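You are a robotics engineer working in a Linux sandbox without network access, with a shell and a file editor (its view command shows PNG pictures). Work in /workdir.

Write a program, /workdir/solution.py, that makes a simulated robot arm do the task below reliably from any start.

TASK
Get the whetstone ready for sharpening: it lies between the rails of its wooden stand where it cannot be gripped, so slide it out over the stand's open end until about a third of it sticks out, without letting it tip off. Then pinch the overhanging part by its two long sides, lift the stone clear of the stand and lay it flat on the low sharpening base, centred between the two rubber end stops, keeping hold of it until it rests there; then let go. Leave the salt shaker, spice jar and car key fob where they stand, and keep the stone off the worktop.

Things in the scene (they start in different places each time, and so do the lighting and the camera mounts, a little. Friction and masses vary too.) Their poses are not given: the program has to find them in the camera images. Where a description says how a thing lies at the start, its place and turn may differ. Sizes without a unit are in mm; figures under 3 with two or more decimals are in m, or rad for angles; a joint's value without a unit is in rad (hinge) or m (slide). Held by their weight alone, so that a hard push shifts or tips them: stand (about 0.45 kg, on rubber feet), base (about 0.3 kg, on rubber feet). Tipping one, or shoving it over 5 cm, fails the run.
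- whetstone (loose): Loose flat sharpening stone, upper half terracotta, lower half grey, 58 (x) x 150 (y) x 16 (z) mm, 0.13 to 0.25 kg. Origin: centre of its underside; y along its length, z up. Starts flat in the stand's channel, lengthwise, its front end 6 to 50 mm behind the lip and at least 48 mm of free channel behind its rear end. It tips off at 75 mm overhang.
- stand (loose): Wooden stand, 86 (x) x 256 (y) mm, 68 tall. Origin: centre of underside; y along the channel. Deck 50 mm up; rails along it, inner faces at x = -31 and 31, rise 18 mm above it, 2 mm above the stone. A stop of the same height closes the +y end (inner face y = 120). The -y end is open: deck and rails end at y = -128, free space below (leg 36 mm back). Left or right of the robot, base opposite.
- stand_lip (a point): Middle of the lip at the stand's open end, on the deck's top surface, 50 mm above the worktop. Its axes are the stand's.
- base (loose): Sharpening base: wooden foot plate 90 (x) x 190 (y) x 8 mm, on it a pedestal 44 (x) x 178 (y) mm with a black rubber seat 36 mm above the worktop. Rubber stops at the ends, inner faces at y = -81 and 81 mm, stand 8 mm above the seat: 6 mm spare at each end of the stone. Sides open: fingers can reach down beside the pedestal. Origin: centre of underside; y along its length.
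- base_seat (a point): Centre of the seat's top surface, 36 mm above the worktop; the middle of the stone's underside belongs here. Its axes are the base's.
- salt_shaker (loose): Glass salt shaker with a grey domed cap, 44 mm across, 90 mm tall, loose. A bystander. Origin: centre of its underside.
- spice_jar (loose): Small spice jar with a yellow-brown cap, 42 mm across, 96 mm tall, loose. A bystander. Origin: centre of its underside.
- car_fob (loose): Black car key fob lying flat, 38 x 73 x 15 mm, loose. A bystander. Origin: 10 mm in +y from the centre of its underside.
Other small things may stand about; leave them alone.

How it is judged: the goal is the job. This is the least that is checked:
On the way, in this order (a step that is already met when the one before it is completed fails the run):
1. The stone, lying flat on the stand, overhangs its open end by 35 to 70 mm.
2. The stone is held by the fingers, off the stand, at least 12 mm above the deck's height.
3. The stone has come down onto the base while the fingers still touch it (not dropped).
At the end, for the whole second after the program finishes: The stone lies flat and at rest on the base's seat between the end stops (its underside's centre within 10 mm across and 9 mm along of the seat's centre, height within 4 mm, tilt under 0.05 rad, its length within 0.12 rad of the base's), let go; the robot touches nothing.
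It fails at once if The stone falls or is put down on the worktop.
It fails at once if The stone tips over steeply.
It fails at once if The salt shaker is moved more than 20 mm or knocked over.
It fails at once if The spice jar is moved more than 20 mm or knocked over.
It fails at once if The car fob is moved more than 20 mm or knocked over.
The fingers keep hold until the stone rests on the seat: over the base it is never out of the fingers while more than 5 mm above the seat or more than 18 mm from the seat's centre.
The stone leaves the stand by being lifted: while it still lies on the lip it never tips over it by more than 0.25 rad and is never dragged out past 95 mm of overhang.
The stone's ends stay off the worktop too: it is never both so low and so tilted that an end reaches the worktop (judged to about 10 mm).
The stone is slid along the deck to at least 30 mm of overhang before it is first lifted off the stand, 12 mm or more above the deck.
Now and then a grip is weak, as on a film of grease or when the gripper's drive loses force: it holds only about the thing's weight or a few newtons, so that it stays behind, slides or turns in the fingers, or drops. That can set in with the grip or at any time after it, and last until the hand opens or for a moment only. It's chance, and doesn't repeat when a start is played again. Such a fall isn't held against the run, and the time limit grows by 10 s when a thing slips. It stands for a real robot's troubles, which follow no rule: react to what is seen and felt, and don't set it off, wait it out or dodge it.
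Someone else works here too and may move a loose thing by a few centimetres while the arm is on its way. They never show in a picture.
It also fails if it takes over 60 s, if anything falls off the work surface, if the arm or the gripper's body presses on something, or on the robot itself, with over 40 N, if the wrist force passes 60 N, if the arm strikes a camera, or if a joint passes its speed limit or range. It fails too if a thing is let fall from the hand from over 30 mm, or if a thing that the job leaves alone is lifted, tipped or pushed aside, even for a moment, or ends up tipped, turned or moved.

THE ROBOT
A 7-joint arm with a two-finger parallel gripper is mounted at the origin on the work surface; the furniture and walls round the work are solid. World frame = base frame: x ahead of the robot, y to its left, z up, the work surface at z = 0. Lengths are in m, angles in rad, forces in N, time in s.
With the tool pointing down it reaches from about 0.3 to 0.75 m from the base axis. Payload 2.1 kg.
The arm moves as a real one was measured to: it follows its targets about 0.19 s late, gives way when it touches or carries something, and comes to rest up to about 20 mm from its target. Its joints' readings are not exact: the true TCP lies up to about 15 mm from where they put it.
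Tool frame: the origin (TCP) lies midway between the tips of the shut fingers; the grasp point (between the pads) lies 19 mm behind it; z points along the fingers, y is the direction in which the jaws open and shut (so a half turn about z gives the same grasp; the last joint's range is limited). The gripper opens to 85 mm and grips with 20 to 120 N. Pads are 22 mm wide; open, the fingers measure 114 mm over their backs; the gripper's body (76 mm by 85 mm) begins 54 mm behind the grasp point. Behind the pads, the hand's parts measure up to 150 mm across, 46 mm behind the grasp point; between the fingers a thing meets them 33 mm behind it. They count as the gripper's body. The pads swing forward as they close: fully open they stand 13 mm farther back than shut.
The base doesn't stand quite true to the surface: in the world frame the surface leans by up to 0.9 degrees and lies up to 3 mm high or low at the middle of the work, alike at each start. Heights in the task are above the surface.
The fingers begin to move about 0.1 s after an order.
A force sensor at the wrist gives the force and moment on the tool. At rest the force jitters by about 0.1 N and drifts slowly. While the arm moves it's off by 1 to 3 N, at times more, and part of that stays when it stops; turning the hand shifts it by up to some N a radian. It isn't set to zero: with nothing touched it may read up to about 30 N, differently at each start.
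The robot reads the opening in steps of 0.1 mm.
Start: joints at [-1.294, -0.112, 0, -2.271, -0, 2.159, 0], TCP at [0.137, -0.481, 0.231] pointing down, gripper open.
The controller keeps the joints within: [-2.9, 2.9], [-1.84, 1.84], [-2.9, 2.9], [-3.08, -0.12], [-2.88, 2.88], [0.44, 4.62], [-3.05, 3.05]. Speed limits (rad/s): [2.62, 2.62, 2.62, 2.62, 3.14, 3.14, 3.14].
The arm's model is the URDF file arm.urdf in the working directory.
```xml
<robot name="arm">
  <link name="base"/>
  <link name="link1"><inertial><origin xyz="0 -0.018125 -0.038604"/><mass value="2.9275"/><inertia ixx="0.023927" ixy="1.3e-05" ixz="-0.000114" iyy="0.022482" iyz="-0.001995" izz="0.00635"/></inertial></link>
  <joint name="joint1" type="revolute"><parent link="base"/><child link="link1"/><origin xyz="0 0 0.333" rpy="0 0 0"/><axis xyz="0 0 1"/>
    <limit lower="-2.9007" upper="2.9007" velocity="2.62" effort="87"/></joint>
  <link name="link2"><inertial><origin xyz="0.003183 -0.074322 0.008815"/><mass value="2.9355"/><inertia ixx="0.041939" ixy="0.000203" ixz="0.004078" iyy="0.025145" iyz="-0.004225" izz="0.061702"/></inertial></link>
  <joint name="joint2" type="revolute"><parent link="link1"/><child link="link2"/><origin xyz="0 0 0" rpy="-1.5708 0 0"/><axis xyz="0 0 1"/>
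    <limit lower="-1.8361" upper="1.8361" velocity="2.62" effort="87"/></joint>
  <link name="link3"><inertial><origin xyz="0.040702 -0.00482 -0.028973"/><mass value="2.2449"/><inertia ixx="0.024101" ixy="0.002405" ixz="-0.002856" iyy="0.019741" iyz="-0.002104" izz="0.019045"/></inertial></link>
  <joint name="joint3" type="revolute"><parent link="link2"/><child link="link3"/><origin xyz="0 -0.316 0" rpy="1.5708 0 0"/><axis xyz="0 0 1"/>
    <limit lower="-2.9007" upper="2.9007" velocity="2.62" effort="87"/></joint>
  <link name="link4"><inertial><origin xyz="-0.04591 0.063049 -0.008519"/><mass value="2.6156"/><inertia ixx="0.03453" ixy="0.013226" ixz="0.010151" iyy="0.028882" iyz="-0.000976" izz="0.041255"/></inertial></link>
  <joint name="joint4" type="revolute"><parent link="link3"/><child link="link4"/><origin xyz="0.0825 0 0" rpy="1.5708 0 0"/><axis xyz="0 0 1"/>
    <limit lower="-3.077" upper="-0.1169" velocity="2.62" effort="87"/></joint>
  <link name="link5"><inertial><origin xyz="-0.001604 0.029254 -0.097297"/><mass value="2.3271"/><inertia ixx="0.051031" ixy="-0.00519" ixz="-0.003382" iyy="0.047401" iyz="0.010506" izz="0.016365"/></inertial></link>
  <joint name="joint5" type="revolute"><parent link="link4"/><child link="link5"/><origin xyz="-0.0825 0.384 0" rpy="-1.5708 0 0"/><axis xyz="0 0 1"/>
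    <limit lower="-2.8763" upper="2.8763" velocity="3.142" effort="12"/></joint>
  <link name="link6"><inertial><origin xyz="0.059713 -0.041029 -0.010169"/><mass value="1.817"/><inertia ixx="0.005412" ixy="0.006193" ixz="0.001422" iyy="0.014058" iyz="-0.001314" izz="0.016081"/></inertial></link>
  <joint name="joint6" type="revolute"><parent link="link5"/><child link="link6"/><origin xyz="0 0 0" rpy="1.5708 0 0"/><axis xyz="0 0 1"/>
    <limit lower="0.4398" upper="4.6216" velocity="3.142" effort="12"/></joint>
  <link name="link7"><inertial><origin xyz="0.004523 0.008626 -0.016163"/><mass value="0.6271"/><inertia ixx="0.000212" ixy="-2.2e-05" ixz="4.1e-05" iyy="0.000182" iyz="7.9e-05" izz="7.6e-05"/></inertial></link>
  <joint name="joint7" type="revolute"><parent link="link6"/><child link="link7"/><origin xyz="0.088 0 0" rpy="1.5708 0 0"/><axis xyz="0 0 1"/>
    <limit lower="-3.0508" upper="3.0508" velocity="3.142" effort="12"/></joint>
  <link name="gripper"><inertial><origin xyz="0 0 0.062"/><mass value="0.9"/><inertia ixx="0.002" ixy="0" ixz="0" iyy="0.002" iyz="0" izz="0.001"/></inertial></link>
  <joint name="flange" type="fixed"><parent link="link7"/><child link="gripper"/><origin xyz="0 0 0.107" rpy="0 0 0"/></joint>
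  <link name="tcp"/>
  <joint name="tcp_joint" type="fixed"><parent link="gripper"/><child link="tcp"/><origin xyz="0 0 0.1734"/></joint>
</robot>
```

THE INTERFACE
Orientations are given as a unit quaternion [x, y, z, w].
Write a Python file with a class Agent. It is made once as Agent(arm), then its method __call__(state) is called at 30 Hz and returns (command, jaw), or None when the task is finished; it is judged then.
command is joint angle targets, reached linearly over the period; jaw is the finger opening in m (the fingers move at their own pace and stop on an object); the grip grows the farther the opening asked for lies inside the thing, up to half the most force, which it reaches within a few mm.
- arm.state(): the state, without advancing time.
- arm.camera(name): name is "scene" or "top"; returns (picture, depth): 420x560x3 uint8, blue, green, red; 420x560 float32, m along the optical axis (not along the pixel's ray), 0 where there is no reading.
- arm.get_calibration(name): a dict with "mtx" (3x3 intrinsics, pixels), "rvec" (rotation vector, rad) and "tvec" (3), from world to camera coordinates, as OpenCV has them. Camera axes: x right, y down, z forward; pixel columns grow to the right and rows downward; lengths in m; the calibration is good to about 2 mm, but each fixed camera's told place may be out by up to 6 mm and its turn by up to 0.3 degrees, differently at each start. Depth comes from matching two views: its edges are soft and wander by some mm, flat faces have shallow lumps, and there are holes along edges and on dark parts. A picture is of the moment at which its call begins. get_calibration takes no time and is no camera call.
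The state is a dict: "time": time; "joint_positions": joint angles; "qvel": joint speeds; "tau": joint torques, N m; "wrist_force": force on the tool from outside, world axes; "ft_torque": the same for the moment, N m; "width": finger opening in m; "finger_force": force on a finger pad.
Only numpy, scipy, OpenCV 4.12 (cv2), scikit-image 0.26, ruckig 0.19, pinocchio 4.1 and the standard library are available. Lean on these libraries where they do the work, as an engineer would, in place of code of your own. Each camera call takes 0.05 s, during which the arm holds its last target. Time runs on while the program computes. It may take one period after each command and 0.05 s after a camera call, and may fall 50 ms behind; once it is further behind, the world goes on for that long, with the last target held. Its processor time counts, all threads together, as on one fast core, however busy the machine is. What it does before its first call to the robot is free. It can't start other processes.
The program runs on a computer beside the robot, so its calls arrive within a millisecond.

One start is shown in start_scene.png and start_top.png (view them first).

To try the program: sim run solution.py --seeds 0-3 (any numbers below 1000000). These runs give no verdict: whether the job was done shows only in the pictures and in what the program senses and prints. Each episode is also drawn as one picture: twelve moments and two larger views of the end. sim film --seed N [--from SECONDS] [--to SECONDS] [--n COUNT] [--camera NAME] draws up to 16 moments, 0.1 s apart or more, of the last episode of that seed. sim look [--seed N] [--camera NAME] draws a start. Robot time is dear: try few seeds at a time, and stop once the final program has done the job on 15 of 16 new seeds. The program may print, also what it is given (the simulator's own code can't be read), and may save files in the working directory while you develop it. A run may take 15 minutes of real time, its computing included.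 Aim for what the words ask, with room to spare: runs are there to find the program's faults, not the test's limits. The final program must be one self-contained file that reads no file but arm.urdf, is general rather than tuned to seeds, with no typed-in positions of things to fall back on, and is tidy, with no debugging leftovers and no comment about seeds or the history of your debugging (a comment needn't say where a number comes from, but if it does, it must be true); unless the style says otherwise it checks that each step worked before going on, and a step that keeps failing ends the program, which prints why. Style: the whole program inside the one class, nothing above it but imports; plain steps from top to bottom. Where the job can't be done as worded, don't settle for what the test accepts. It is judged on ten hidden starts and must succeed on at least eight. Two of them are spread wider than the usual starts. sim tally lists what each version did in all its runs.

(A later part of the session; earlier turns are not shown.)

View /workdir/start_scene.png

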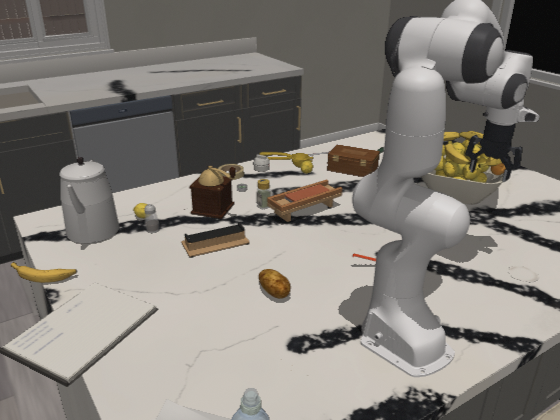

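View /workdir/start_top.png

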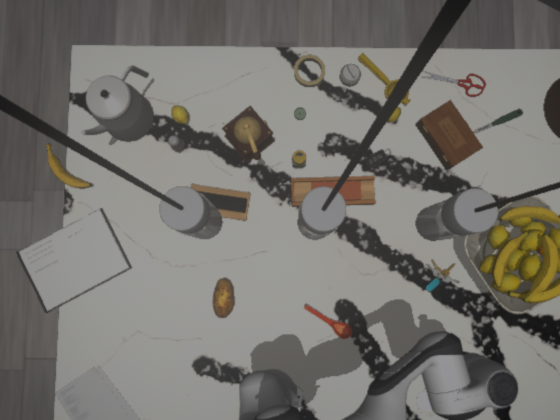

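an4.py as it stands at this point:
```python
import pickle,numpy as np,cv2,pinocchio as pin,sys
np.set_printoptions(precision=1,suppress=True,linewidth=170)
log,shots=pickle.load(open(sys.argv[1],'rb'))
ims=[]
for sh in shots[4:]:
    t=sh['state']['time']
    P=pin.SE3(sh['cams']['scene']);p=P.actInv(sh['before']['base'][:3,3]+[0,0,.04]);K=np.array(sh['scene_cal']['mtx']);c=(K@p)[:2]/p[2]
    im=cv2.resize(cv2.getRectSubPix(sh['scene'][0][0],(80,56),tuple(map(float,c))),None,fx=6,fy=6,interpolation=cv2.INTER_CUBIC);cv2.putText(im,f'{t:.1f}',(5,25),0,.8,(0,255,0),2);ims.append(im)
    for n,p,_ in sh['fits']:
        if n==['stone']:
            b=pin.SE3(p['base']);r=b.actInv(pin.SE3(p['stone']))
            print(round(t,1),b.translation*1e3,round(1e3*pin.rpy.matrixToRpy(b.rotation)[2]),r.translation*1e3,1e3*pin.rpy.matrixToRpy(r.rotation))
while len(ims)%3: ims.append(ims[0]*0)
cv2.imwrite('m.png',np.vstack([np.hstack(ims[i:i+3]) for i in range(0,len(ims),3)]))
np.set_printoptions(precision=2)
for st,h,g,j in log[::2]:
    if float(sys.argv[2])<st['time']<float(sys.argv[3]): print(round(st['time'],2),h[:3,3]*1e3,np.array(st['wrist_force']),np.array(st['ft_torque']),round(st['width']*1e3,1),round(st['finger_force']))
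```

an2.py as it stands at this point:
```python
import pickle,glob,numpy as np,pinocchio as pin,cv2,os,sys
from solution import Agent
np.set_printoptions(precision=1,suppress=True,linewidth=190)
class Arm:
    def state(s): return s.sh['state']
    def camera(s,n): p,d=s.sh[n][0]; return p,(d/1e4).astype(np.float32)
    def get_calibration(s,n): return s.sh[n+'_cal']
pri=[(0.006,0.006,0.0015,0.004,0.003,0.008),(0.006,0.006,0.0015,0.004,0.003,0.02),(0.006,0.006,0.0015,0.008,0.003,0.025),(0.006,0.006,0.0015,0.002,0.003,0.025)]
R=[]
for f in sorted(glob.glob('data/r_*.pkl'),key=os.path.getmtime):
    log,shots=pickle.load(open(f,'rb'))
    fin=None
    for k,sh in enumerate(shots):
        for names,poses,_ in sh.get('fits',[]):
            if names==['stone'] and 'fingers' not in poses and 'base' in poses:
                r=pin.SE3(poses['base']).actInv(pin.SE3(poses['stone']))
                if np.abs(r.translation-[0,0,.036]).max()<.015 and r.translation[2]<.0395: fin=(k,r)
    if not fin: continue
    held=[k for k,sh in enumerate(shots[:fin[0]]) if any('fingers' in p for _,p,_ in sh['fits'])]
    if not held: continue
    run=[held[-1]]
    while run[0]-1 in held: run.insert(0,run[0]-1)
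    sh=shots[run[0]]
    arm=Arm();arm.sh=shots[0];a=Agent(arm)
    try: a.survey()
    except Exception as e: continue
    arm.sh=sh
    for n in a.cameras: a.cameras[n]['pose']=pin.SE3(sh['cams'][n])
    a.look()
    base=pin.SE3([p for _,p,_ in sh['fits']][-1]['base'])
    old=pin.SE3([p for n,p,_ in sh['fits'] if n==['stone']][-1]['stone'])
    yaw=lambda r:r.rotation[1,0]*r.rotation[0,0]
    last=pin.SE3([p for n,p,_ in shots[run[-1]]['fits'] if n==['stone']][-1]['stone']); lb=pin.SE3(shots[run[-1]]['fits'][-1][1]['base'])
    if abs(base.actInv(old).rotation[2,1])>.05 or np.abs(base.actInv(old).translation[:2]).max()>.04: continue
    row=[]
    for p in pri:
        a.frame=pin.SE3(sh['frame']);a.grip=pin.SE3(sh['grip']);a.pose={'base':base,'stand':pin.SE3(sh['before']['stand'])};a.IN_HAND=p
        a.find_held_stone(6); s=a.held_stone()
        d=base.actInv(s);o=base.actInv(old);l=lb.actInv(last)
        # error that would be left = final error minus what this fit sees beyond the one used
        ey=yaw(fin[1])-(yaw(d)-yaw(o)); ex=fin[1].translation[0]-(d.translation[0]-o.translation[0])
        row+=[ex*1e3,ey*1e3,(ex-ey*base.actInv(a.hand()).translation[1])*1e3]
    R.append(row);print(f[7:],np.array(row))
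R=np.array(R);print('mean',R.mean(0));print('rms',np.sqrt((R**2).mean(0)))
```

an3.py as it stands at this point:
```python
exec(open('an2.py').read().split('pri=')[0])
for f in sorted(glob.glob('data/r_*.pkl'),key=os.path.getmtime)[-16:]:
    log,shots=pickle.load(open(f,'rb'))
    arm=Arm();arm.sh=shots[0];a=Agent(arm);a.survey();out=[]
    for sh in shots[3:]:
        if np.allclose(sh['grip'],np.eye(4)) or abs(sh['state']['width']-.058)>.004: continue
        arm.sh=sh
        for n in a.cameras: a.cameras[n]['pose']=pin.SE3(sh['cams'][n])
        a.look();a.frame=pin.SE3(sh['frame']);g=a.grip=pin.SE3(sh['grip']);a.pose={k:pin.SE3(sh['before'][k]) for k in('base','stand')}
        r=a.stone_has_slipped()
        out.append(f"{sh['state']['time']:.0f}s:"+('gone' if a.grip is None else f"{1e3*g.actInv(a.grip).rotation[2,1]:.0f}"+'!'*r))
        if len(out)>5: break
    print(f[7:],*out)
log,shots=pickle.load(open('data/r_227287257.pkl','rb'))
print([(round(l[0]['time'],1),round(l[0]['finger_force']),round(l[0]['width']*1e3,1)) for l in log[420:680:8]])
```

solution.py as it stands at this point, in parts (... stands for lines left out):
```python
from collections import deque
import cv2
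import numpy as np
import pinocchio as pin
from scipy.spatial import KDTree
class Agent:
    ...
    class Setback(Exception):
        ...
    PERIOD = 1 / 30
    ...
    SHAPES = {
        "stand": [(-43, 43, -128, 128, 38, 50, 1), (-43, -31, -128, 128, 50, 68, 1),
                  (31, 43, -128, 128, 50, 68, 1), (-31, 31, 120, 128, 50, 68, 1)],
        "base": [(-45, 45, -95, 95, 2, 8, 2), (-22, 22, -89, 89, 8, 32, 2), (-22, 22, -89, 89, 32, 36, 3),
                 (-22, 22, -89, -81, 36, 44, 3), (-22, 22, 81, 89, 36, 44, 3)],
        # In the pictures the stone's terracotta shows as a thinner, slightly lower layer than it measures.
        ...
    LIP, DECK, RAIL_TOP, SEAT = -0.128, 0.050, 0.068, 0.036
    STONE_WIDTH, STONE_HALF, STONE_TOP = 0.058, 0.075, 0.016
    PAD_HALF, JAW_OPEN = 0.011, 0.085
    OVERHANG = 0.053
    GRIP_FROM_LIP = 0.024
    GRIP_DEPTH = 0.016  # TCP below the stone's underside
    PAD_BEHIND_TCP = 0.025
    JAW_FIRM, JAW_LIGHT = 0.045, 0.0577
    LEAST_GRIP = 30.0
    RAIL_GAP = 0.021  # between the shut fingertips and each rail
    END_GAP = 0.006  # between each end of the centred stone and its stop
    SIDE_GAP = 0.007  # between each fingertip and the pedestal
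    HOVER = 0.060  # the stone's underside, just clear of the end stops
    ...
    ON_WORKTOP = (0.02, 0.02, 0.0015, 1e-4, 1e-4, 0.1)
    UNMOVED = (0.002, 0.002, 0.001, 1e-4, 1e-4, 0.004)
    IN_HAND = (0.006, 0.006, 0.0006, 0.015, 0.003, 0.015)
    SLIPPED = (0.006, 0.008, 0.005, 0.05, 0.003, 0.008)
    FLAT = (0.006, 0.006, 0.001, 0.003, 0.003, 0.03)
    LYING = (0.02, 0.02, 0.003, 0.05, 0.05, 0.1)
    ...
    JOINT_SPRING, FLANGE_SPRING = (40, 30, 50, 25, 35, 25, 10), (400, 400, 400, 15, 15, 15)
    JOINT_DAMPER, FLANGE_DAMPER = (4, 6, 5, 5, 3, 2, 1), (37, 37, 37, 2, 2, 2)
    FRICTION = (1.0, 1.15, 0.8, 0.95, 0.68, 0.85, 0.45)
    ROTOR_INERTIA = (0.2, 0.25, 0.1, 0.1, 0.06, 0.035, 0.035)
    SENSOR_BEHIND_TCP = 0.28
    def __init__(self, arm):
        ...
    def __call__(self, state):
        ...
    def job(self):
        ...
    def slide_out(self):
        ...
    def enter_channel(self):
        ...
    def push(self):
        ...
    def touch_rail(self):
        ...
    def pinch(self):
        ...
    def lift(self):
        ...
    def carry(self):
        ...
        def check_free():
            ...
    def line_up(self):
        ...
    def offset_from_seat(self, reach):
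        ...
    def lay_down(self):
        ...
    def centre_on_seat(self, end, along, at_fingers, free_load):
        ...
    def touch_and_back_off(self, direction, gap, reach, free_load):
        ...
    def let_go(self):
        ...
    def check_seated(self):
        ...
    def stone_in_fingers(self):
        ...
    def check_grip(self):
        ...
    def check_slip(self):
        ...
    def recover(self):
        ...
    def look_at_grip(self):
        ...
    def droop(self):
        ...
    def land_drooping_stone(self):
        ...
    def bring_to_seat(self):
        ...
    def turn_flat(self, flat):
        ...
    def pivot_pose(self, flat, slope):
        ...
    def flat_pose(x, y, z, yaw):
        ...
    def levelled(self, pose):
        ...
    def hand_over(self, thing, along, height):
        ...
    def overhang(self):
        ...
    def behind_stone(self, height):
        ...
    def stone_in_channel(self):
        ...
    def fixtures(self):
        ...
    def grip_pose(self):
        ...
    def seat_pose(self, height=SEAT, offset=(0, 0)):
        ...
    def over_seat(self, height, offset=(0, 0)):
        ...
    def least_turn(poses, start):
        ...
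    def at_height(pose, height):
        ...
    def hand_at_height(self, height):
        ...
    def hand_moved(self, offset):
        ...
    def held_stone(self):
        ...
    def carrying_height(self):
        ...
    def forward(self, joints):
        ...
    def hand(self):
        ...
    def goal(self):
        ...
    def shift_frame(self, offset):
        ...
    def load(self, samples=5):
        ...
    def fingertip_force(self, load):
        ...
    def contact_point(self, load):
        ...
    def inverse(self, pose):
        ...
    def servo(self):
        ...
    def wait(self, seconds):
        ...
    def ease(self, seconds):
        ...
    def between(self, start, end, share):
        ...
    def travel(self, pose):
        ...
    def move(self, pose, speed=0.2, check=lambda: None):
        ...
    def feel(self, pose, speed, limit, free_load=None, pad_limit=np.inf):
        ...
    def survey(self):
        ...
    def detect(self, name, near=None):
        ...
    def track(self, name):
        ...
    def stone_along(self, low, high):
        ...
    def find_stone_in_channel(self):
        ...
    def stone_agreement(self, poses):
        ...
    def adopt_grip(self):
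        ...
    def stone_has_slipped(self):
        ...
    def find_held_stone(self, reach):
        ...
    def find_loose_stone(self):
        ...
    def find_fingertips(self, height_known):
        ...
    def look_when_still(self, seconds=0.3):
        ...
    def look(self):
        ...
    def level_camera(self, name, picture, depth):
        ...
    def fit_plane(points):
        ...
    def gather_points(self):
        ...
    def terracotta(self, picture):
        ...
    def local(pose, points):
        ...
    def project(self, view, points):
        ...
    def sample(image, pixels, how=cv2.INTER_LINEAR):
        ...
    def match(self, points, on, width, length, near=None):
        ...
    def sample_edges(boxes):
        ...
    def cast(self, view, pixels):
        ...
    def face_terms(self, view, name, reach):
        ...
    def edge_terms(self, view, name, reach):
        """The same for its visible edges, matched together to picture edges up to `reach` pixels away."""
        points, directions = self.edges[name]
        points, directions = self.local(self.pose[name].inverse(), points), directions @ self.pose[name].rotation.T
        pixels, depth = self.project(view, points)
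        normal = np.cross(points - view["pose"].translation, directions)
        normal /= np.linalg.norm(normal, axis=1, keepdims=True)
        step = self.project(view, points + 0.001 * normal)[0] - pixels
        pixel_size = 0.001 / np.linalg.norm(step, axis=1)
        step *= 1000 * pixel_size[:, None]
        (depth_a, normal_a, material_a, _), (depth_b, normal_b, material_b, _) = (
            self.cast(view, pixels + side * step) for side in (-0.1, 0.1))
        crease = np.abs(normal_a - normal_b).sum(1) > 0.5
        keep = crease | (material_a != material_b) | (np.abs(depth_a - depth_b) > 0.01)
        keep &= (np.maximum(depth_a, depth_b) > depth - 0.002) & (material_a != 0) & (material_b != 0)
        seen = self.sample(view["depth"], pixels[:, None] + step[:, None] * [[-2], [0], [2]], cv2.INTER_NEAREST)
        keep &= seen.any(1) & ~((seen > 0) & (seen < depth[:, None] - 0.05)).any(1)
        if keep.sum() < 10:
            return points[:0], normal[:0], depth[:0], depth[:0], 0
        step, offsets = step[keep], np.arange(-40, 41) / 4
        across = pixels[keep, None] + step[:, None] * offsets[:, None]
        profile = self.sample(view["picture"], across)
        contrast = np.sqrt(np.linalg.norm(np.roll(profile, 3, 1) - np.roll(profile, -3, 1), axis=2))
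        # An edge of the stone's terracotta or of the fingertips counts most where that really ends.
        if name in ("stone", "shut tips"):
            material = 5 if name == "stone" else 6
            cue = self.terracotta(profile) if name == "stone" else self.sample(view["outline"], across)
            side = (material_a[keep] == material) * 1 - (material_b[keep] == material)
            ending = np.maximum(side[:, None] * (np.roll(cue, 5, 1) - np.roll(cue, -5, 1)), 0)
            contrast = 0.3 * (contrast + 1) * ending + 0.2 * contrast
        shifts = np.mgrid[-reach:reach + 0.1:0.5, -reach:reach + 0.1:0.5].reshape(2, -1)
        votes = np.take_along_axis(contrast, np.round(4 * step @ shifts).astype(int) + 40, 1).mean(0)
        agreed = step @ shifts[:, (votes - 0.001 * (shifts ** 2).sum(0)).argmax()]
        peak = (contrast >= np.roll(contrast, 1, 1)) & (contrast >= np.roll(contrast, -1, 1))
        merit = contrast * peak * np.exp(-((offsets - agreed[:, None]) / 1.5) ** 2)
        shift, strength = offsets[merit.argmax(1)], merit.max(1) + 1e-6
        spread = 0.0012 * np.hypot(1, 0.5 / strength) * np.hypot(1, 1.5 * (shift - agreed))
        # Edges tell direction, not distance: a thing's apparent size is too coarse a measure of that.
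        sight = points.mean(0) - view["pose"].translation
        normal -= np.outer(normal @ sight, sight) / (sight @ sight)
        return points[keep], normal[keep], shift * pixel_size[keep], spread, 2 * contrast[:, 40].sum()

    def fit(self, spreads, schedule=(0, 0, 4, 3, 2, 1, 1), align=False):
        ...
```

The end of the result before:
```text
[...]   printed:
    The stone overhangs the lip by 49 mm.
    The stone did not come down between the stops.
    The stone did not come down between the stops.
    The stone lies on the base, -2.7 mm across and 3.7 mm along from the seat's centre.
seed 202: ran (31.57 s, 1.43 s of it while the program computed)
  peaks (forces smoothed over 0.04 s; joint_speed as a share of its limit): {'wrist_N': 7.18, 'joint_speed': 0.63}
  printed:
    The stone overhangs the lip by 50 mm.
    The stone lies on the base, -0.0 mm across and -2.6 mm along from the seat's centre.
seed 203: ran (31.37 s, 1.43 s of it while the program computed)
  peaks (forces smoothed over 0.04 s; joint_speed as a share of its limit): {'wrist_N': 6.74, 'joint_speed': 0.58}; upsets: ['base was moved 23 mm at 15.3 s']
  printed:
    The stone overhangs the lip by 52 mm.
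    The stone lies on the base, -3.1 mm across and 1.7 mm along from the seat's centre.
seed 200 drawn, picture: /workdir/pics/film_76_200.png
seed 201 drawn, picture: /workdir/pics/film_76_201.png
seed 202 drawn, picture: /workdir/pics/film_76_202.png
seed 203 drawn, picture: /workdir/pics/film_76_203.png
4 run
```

```bash
cd /workdir && cat solution.py devtail.py away.py tap.py > dev.py; sim run dev.py --seeds 200-201 | cut -c1-200 | tee o.txt; f=$(grep -o 'data/r_.*pkl' o.txt | tail -1); python3 an4.py $f 0 0
```

View /workdir/m.png

```text
seed 200: ran (34.33 s, 1.47 s of it while the program computed)
  peaks (forces smoothed over 0.04 s; joint_speed as a share of its limit): {'wrist_N': 6.85, 'joint_speed': 0.59}
  printed:
    11.9 rail [ 9.8 -1.6 -0. ]
    The stone overhangs the lip by 52 mm.
    21.4 off [ 4.6  7.7 24.6] rpy [ 9.8 -4.7 -9.1]
    23.9 off [-0.3 -3.9  0.5] rpy [ 3.8 -5.5 -6. ]
    end -1.0 at fingers True hand depth -15.1
    25.4 probe 0.006 True net shift -5.5
    26.7 probe 0.007 True net shift 0.5
    The stone lies on the base, 0.5 mm across and -0.2 mm along from the seat's centre.
    clear view [ 0.7 -2.8 37.7] -0.02
    data/r_228839211.pkl
seed 201: ran (46.51 s, 1.91 s of it while the program computed)
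  peaks (forces smoothed over 0.04 s; joint_speed as a share of its limit): {'wrist_N': 6.64, 'joint_speed': 0.63}
  printed:
    12.0 rail [ 7.   0.3 -0. ]
    The stone overhangs the lip by 50 mm.
    16.6 first pad contact at 58.4
    21.4 off [ 0.8 16.  24.5] rpy [ 13.7  -3.5 -10.4]
    22.6 off [ 0.3  0.4 22.8] rpy [  0.3  -4.3 -14.5]
    24.5 off [ 2.  -9.   6.9] rpy [-18.6  -2.   -9.2]
    end -1.0 at fingers True hand depth -15.4
    27.6 probe 0.006 False net shift 1.6
    The stone did not come down between the stops.
    29.4 off [1.6 3.  7.9] rpy [17.4 -1.7 -7.6]
    end -1.0 at fingers True hand depth -14.6
    32.8 probe 0.006 False net shift 0.5
    The stone did not come down between the stops.
    35.2 off [-6.5  3.3  0. ] rpy [ 3.5 -2.4 -7.1]
    end 1.0 at fingers False hand depth -14.4
    37.5 probe 0.006 True net shift 0.5
    39.2 probe 0.007 True net shift 4.2
    The stone lies on the base, -2.9 mm across and 3.2 mm along from the seat's centre.
    clear view [-1.6 -1.6 38.8] 0.005
    data/r_228853447.pkl
seed 200 drawn, picture: /workdir/pics/film_78_200.png
seed 201 drawn, picture: /workdir/pics/film_78_201.png
2 run
21.4 [ 558.6 -287.8   -0. ] 17 [ 1.9 11.6 60.4] [13.7 -3.5 -8.4]
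22.6 [ 559.9 -292.2   -0.1] 19 [ 0.4  0.  58.7] [  0.3  -4.3 -13.2]
24.5 [ 559.9 -292.6   -0.2] 20 [  1.7 -10.2  43.1] [-18.6  -2.   -7.2]
29.4 [ 559.7 -293.7    0.1] 22 [ 1.5  2.5 44. ] [17.4 -1.7 -7.6]
35.2 [ 559.7 -294.3    0.1] 22 [-6.3  5.4 34.7] [ 3.5 -2.4 -6.5]
41.8 [ 560.1 -291.8   -1.2] 22 [-2.9  3.2 36.6] [-2.5 -3.4  1.1]
44.8 [ 557.2 -290.2   -1. ] 18 [-1.6 -1.6 38.8] [-4.6 -1.7  5.1]
```

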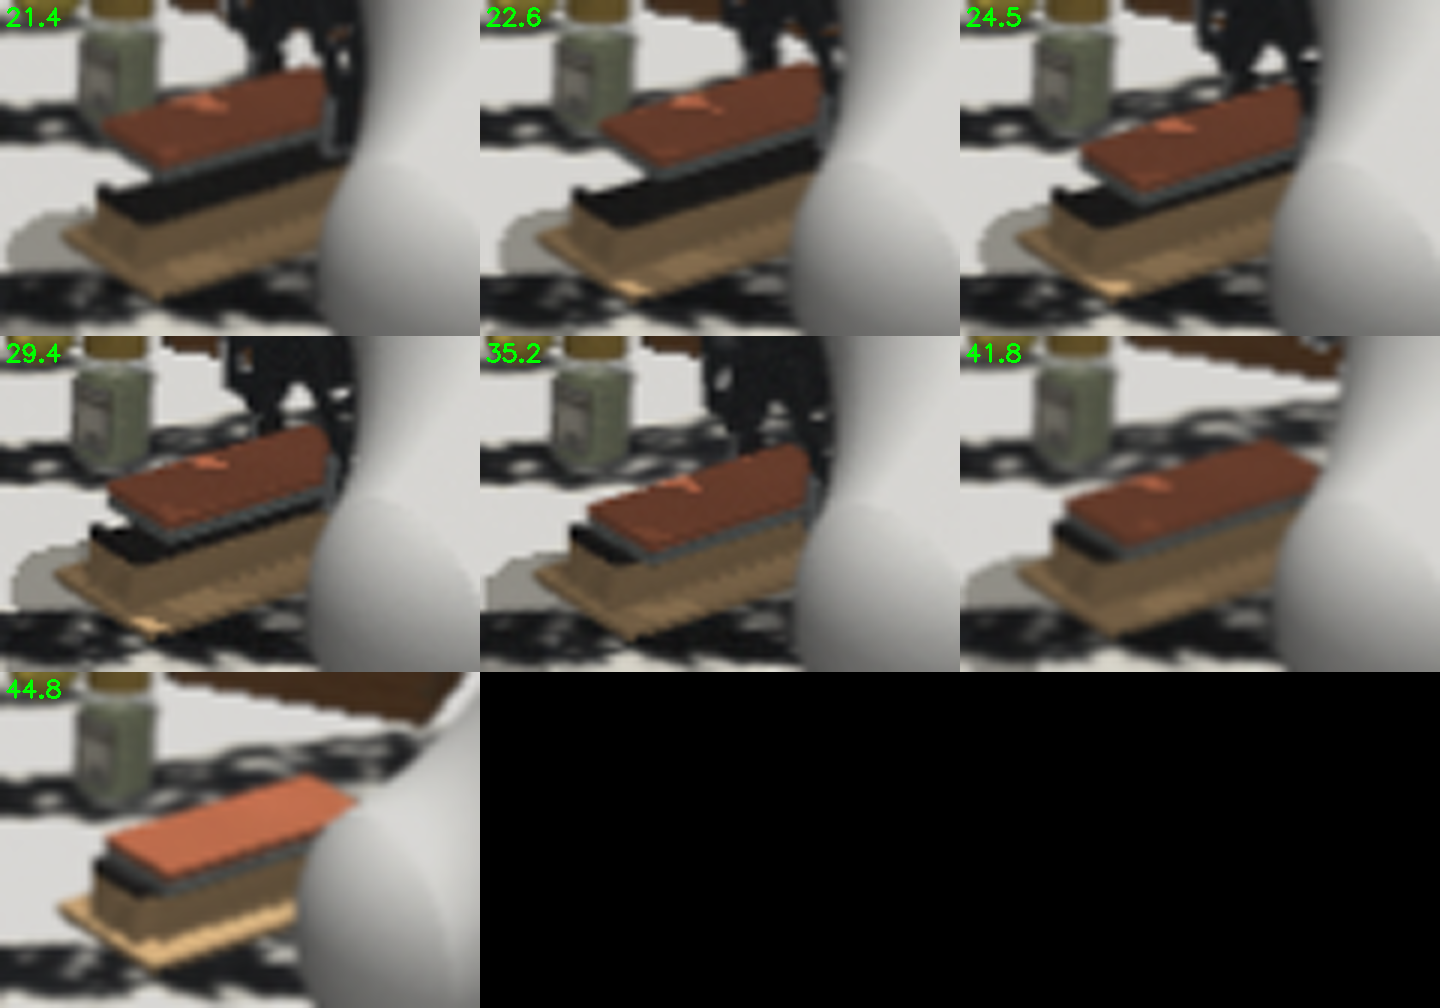

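```bash
cd /workdir && cat > an9.py <<'EOF'
exec(open('an2.py').read().split('pri=')[0])
ims=[]
for f,k in (('228853447',4),('228853447',5),('228839211',4),('227902870',4)):
    log,shots=pickle.load(open(f'data/r_{f}.pkl','rb'))
    arm=Arm();arm.sh=shots[0];a=Agent(arm);a.survey();sh=arm.sh=shots[k]
    for n in a.cameras: a.cameras[n]['pose']=pin.SE3(sh['cams'][n])
    a.look();a.frame=pin.SE3(sh['frame']);a.grip=pin.SE3(sh['grip']);a.pose={n:pin.SE3(sh['before'][n]) for n in('base','stand')}
    p0=a.held_stone();a.find_held_stone(6);p1=a.held_stone();print(f,p0.actInv(p1).translation*1e3)
    row=[]
    for v in a.views:
        c=a.project(v,p1.act(np.array([0,.02,0]))[None])[0][0].round();Z=11;W,H=61,41
        im=cv2.resize(cv2.getRectSubPix(sh[v['name']][0][0],(W,H),tuple(map(float,c))),None,fx=Z,fy=Z,interpolation=cv2.INTER_NEAREST)
        for p,col in((p0,(255,0,0)),(p1,(0,255,0))):
            for q in a.project(v,a.local(p.inverse(),a.edges['stone'][0]))[0]:
                cv2.circle(im,tuple(((q-c+[W/2,H/2])*Z).astype(int)),2,col,-1)
        row.append(im)
    ims.append(np.hstack(row))
cv2.imwrite('m.png',np.vstack(ims))
EOF
python3 an9.py
```

View /workdir/m.png

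```text
228853447 [ 1.4 10.1 -0.4]
228853447 [-0.6  0.2 -0.7]
228839211 [2.3 8.4 0.3]
227902870 [7.2 7.4 0. ]
```

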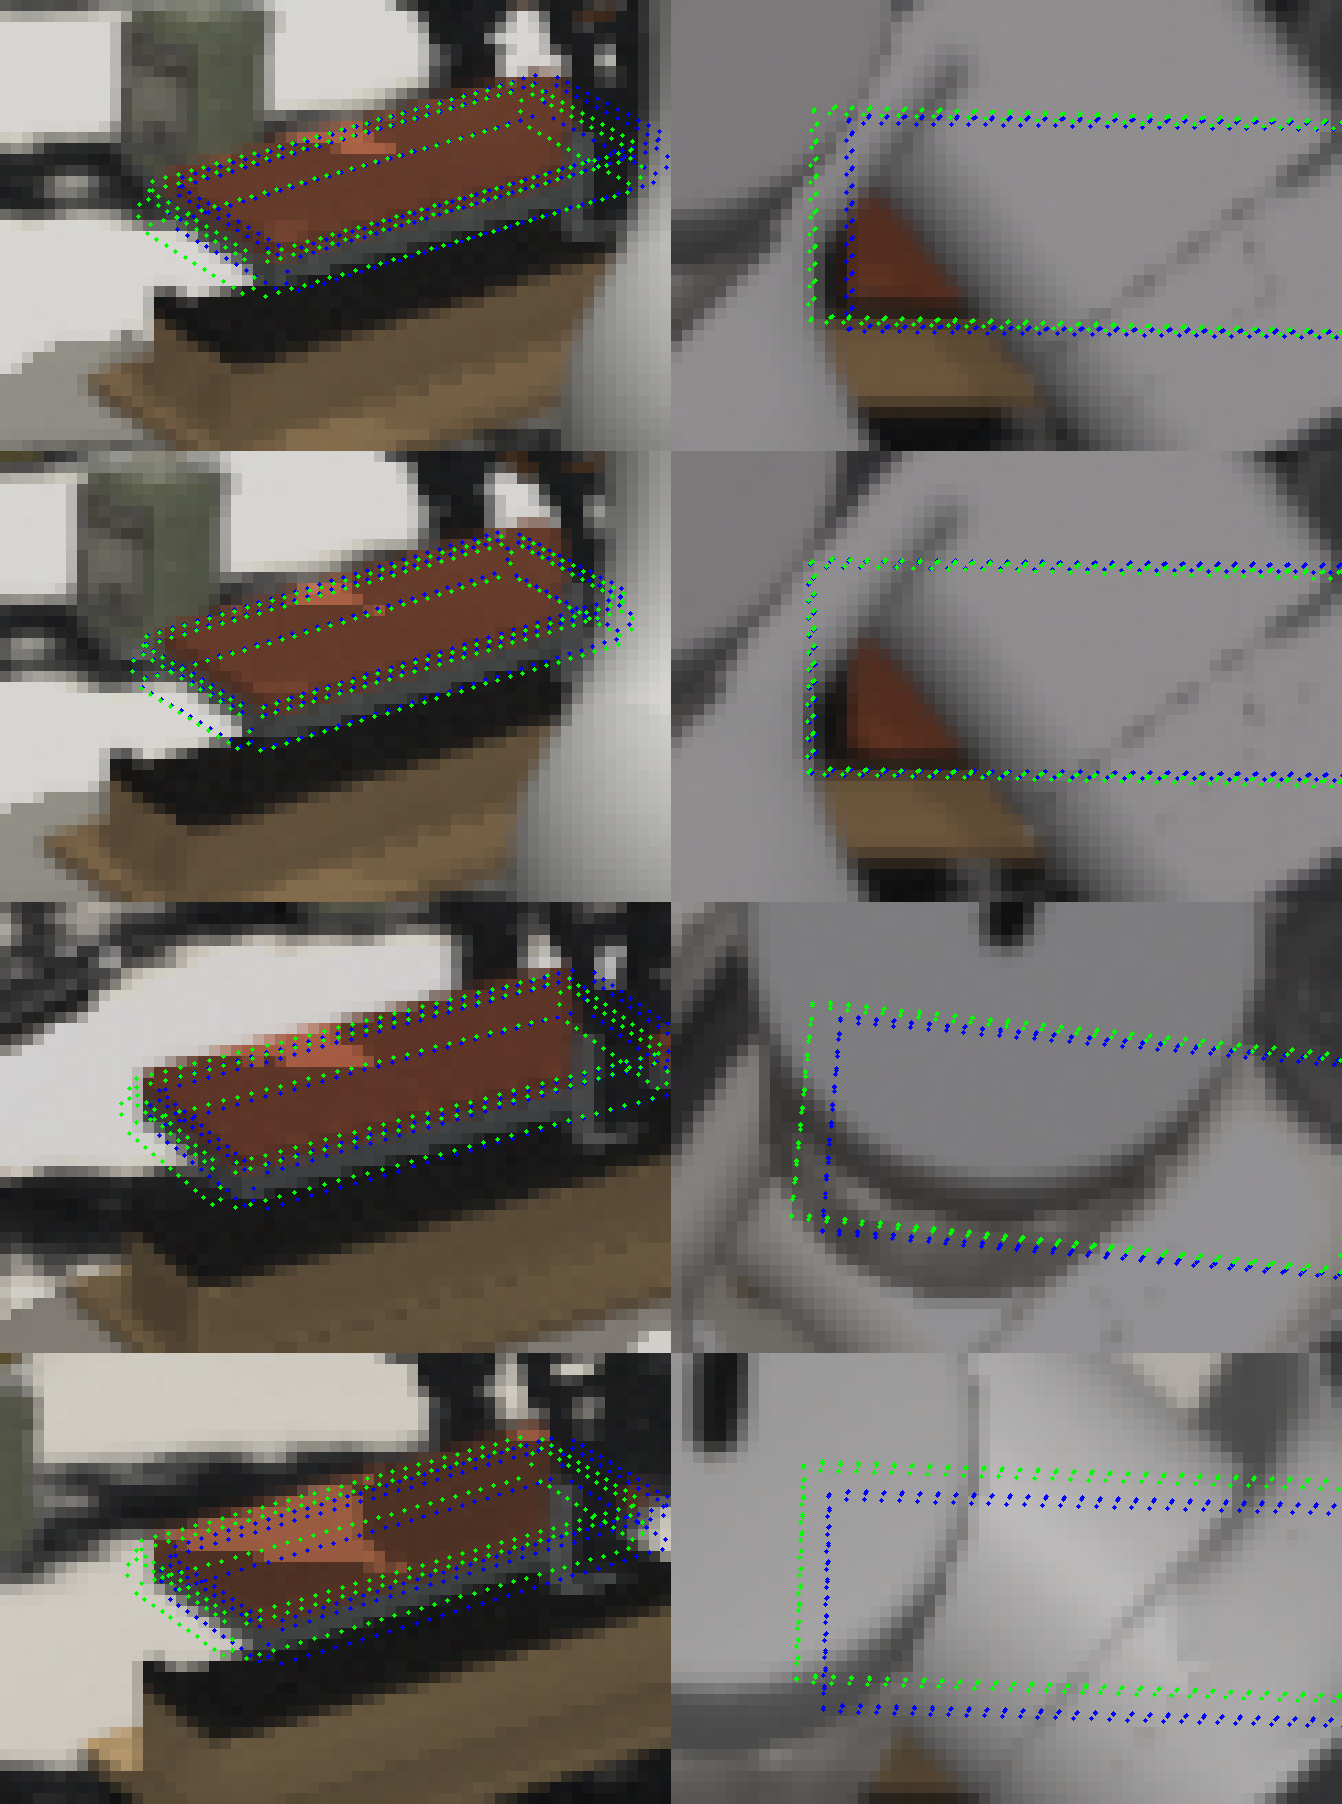

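```bash
cd /workdir && python3 an5.py > /dev/null; cat > an10.py <<'EOF'
exec(open('an2.py').read().split('pri=')[0])
src=open('solution.py').read()
old="contrast = 0.3 * (contrast + 1) * ending + 0.2 * contrast"
def mk(expr,w=5):
    s=src.replace(old,f"contrast = ({expr}) if name=='stone' else 0.3 * (contrast + 1) * ending + 0.2 * contrast").replace("np.roll(cue, 5, 1) - np.roll(cue, -5, 1)",f"np.roll(cue, {w}, 1) - np.roll(cue, -{w}, 1)")
    g={};exec(s,g);return g['Agent']
V=[mk("0.3*(contrast+1)*ending+0.2*contrast"),mk("0.45*ending+0.2*contrast"),mk("0.45*ending+0.2*contrast",3),mk("0.45*ending+0.25*contrast*(side==0)[:,None]+0.02*contrast",3),mk("0.45*ending+0.4*contrast*(side==0)[:,None]+0.02*contrast",3),mk("0.45*ending+0.4*contrast*(side==0)[:,None]+0.02*contrast",5),mk("0.45*ending+0.25*contrast*(side==0)[:,None]+0.02*contrast",4)]
cases=pickle.load(open('cases.pkl','rb'));R=[];cur=None
for f,k,truth in cases:
    if f[7:16] in('226333530','226682460','227532851','227517247','228180480'): continue
    if f!=cur:
        cur=f;log,shots=pickle.load(open(f,'rb'));arm=Arm();arm.sh=shots[0];a=Agent(arm);a.survey()
    sh=arm.sh=shots[k]
    for n in a.cameras: a.cameras[n]['pose']=pin.SE3(sh['cams'][n])
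    a.look();base=pin.SE3(sh['fits'][-1][1]['base']);row=[]
    for C in V:
        a.__class__=C;a.frame=pin.SE3(sh['frame']);a.grip=pin.SE3(sh['grip']);a.pose={'base':base,'stand':pin.SE3(sh['before']['stand'])}
        a.find_held_stone(6 if truth[2]>.05 else 2);row+=list((base.actInv(a.held_stone()).translation-truth)[:2]*1e3)
    R.append(row+[truth[2]*1e3]);print(f[7:16],np.array(row[1::2]),round(truth[2]*1e3))
R=np.array(R)
for nm,m in(('hover',R[:,-1]>50),('down',R[:,-1]<=50)):
  for c,w in((0,'across'),(1,'along')):
    X=R[m][:,c:-1:2];print(nm,w,'mean',X.mean(0),'rms',np.sqrt((X**2).mean(0)),'max',abs(X).max(0))
EOF
python3 an10.py
```

```text
226426738 [ 0.2  0.1 -0.9 -0.9 -1.   0.4 -0.4] 56
226426738 [-0.4 -0.1 -1.5 -1.7 -1.6 -0.2 -0.5] 36
226513268 [-0.  -0.  -0.5 -0.5 -0.6  0.  -0.4] 56
226513268 [-1.  -0.9 -1.2 -1.2 -1.2 -0.7 -1.2] 36
226738583 [-1.  -0.1 -1.3 -1.5 -1.4 -0.9 -1. ] 54
226738583 [-2.3 -2.9 -2.5 -2.4 -2.4 -2.9 -2.8] 42
226738583 [-0.8 -0.7 -0.9 -0.8 -0.9 -0.8 -1. ] 59
226738583 [-0.7 -0.9 -1.  -0.9 -1.1 -1.4 -1. ] 36
227032790 [0.6 0.5 1.5 1.5 1.4 0.5 0.8] 57
227032790 [-0.3 -0.5  0.7  0.2 -0.  -0.3 -0.1] 36
227034992 [-1.4 -1.3  1.2  0.6  0.4 -0.9 -0.5] 55
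227034992 [-1.4 -1.2  0.4  0.3  0.7 -1.4 -0.5] 36
227040173 [ 0.  -0.   0.2  0.2  0.1  0.   0. ] 60
227040173 [1.1 1.2 2.1 2.2 1.6 1.  1.6] 36
227268621 [0.8 0.8 1.9 2.  2.8 0.9 3. ] 57
227268621 [0.1 0.2 0.5 0.5 0.2 0.4 0.3] 36
227470431 [3.5 3.6 5.8 5.4 5.  3.9 4.5] 56
227470431 [0.6 0.6 3.2 3.5 3.1 0.9 2.8] 44
227470431 [-1.  -1.1  0.2  0.1  0.  -0.5 -0.4] 57
227470431 [1.  1.  2.5 2.2 2.3 1.3 3. ] 36
227625021 [ 2.3 -1.4  0.9  0.4  1.  -1.1  1.9] 55
227625021 [-3.2 -3.3 -2.3 -2.4 -2.4 -3.2 -3.1] 38
227640022 [-0.7 -0.7  1.4  1.3  1.1 -0.3  0.3] 60
227640022 [-3.4 -3.  -0.9 -0.8 -1.  -2.5 -2.2] 37
227696841 [ 2.   2.7  1.2  1.1  1.3 -1.9  1.7] 61
227696841 [4.9 4.4 3.7 3.6 3.6 1.1 3.6] 58
227696841 [4.4 4.5 3.4 3.3 3.4 5.6 3.5] 36
227705716 [ 7.5 -0.8  2.6  4.3  2.3 -0.9  0.5] 59
227705716 [5.1 1.6 5.1 3.1 3.  0.7 1.2] 44
227705716 [ 8.   7.4  5.2  3.9  5.  -0.2  4.4] 59
227705716 [ 5.8  0.3  3.1  2.2  1.1 -0.1 -0.1] 43
227705716 [ 6.7  4.2  2.9  1.9  2.4 -0.8  2.4] 59
227705716 [3.9 3.6 3.3 3.4 3.5 2.2 2. ] 36
227902870 [9.  7.  5.5 2.9 4.5 0.4 6.3] 59
227902870 [6.2 3.3 3.7 3.5 3.3 1.9 2. ] 44
227902870 [4.3 3.9 4.1 3.8 1.5 0.4 3.4] 44
227902870 [4.1 4.6 1.1 1.1 1.1 3.9 2.7] 36
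227959575 [-4.2 -4.1 -1.9 -2.2 -2.5 -3.9 -3.5] 58
227959575 [-5.4 -5.5 -3.4 -3.5 -3.8 -5.1 -4.7] 48
227959575 [-4.1 -4.3 -2.2 -2.2 -2.7 -4.  -3.3] 48
227959575 [-7.4 -7.3 -4.4 -4.  -4.4 -7.1 -2.7] 41
227959575 [-2.9 -2.5 -0.3 -0.2  0.  -2.5 -1.5] 39
228015468 [0.7 0.6 0.8 0.7 0.6 0.6 0.5] 62
228015468 [1.2 1.3 2.  2.  1.8 1.2 1.3] 50
228015468 [1.  0.9 0.7 0.6 0.6 0.5 0.3] 50
228015468 [-0.1 -0.3  0.9  1.   0.9 -0.2 -0.1] 45
228015468 [1.5 1.4 2.4 2.2 1.8 1.1 1.5] 38
228199796 [2.3 2.3 1.4 1.5 1.3 1.7 2.1] 58
228199796 [1.4 1.6 0.8 0.7 0.9 1.3 1.3] 36
228273777 [ 0.8  1.6  2.1  2.   1.3 -0.3 -0.5] 57
228273777 [0.2 0.3 3.1 3.1 2.2 0.8 2.1] 48
228273777 [0.  0.2 2.2 1.9 1.9 0.4 1.2] 36
228477764 [-0.   0.3  1.7  1.1  0.1 -2.4 -1.7] 58
228477764 [-1.7 -1.7 -0.2  0.7 -0.3 -1.6 -0.9] 36
228482312 [-1.4 -1.3 -0.2 -0.3 -0.3 -1.3 -1. ] 58
228482312 [-1.5 -1.5  0.7 -0.3  0.2 -1.7 -1.1] 38
228532107 [ 1.8  1.1  0.6  0.5  0.3 -1.2 -1.1] 61
228532107 [2.5 2.  1.8 2.  1.7 1.4 1.1] 60
228532107 [1.9 1.3 0.9 1.  0.9 2.4 0. ] 36
228839211 [ 6.2  4.5  2.5  2.7  2.7 -0.4  0.3] 59
228839211 [1.1 0.7 0.9 0.8 0.8 0.4 0.6] 36
228853447 [13.6 14.2  9.5  9.6  9.9  5.5  9.9] 59
228853447 [15.1 14.8  8.1  7.8  6.1  5.2  5.8] 59
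228853447 [3.8 3.8 4.6 4.5 4.4 4.  4.4] 44
228853447 [6.9 9.1 8.  7.9 8.1 8.6 8.4] 44
228853447 [3.2 3.7 4.  3.7 3.7 3.3 3.7] 36
hover across mean [-2.1 -2.3 -2.6 -2.8 -2.8 -2.  -2.4] rms [3.8 3.8 4.  4.2 4.2 3.8 3.9] max [11.8 11.7 12.1 12.2 12.  11.7 12.2]
hover along mean [2.6 2.  1.9 1.7 1.6 0.2 1.3] rms [5.  4.6 3.2 3.  3.  1.9 3. ] max [15.1 14.8  9.5  9.6  9.9  5.5  9.9]
down across mean [-2.1 -2.2 -2.5 -2.6 -2.6 -2.1 -2.4] rms [3.6 3.6 3.9 4.  3.9 3.6 3.8] max [8.  8.2 9.  9.1 9.  8.4 8.9]
down along mean [0.6 0.3 1.2 1.1 0.8 0.2 0.6] rms [3.4 3.2 2.9 2.7 2.6 3.  2.6] max [7.4 9.1 8.  7.9 8.1 8.6 8.4]
```

```bash
cd /workdir && cat > an11.py <<'EOF'
exec(open('an2.py').read().split('pri=')[0])
g={};exec(open('v_b.py').read(),g);Old=g['Agent']
for f in sorted(glob.glob('data/r_*.pkl'),key=os.path.getmtime):
    if f<'data/r_2257': continue
    log,shots=pickle.load(open(f,'rb'));arm=Arm();arm.sh=shots[0];a=Agent(arm);a.survey();out=[]
    for sh in shots[3:]:
        held=not np.allclose(sh['grip'],np.eye(4)) and abs(sh['state']['width']-.058)<.004
        loose=sh['state']['width']<.01 and 'stone' in [n[0] for n,_,_ in sh['fits']]
        if not(held or loose): continue
        arm.sh=sh
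        for n in a.cameras: a.cameras[n]['pose']=pin.SE3(sh['cams'][n])
        a.look();res=[]
        for C in (Old,Agent):
            a.__class__=C;a.frame=pin.SE3(sh['frame']);g=a.grip=pin.SE3(sh['grip']);a.pose={k:pin.SE3(sh['before'][k]) for k in('base','stand','stone')}
            if held:
                r=a.stone_has_slipped();res.append('gone' if a.grip is None else f"{1e3*g.actInv(a.grip).rotation[2,1]:.0f}"+'!'*r)
            else:
                try: a.find_loose_stone();res.append(a.pose['stone'].copy())
                except C.Setback: res.append(None)
        if held and (res[0].lstrip('-')!='0' or res[1].lstrip('-')!='0'): out.append('/'.join(res))
        if loose: out.append(str(res) if None in [type(r) is pin.SE3 or None for r in res] else str(pin.log6(res[0].actInv(res[1])).vector*1e3))
    if out: print(f[7:16],*out)
EOF
cp solution.py v_b.py; cat > e9.py <<'EOF'
exec(open('ed.py').read())
rep('''            contrast = 0.3 * (contrast + 1) * ending + 0.2 * contrast
''','''            if name == "stone":
                contrast = 0.45 * ending + np.where(side[:, None], 0.02, 0.42) * contrast
            else:
                contrast = 0.3 * (contrast + 1) * ending + 0.2 * contrast
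''')
save()
EOF
python3 e9.py; python3 an11.py
```

```text
225703668 -242!/-236! gone/gone [0.9 0.3 0.3 0.  0.  4.4] [-0.3 -0.1  0.  -6.3  8.2 -7.6] [-0.1  0.2 -0.1  0.9  6.6  2.6] -26/-9
225756381 [ 0.4 -0.5 -0.3  8.   0.4  8.8]
225957068 -23/-8 -139!/-121! [ 0.4  1.7 -0.   0.   0.  16.4] 1/2 7/1
226041552 [-0.1  0.5 -0.3 47.9 16.1  9.5] [-0.2 -0.4  0.2  0.  -0.  -4.8] -25/-19
226099741 -134!/-117! [ 0.1 -0.  -0.  -0.   0.   0.4] 42/39
226267549 -39/-35 -30/-28 [-0.   0.2 -0.   0.  -0.  -0.9]
226333530 [-0. -0. -0.  0. -0. -0.] 18/-31 31/30
226426738 gone/gone [  0.6  -0.   -1.3 -13.1  -2.1  -5.3] [  0.4  -0.2  -0.2   0.   -0.  -14.1]
226513268 [  0.4   0.2   0.7 -16.8  -7.7 -21. ] [-0.5  0.1  1.2  0.   0.   3.2]
226682460 -33/-37
226738583 3/1
227034992 [ 0.   0.  -0.   0.   0.   0.1] 22/26
227040173 [ 0.   0.  -0.  -0.   0.  -0.1] -28/-30
227287257 -72/-71 -30/-32 -7/-29 -30/-31 0/-27 -23/-23 2/-18 -33/-35 -2/-29
227517247 -102!/-101!
227532851 [ 0.2  1.2 -0.1  0.   0.   3.9] [ 0.1  0.2  0.   0.  -0.  -1.4] 4/19
227640022 [ 0.   0.2 -0.  -0.3 -2.2 -1. ]
227696841 -15/-13
227705716 [-0.  0.  0.  0.  0. -0.]
227959575 10/11 51/50
228119613 [-0.3  1.7  1.8 -2.9 32.2 -3.3] [ -0.9   0.4   1.   -3.1  33.7 -13. ] 11/-0
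228177918 -14/-17 [None, None] [None, None] [None, None] [None, None]
228180480 [-0.2  0.1  0.1  0.   0.  -0.2]
228199796 -75/-63 -145!/-131! -1/-11 [-0.9 -0.1  0.4  0.  -0.  -0.8]
228273777 -21/-23
```

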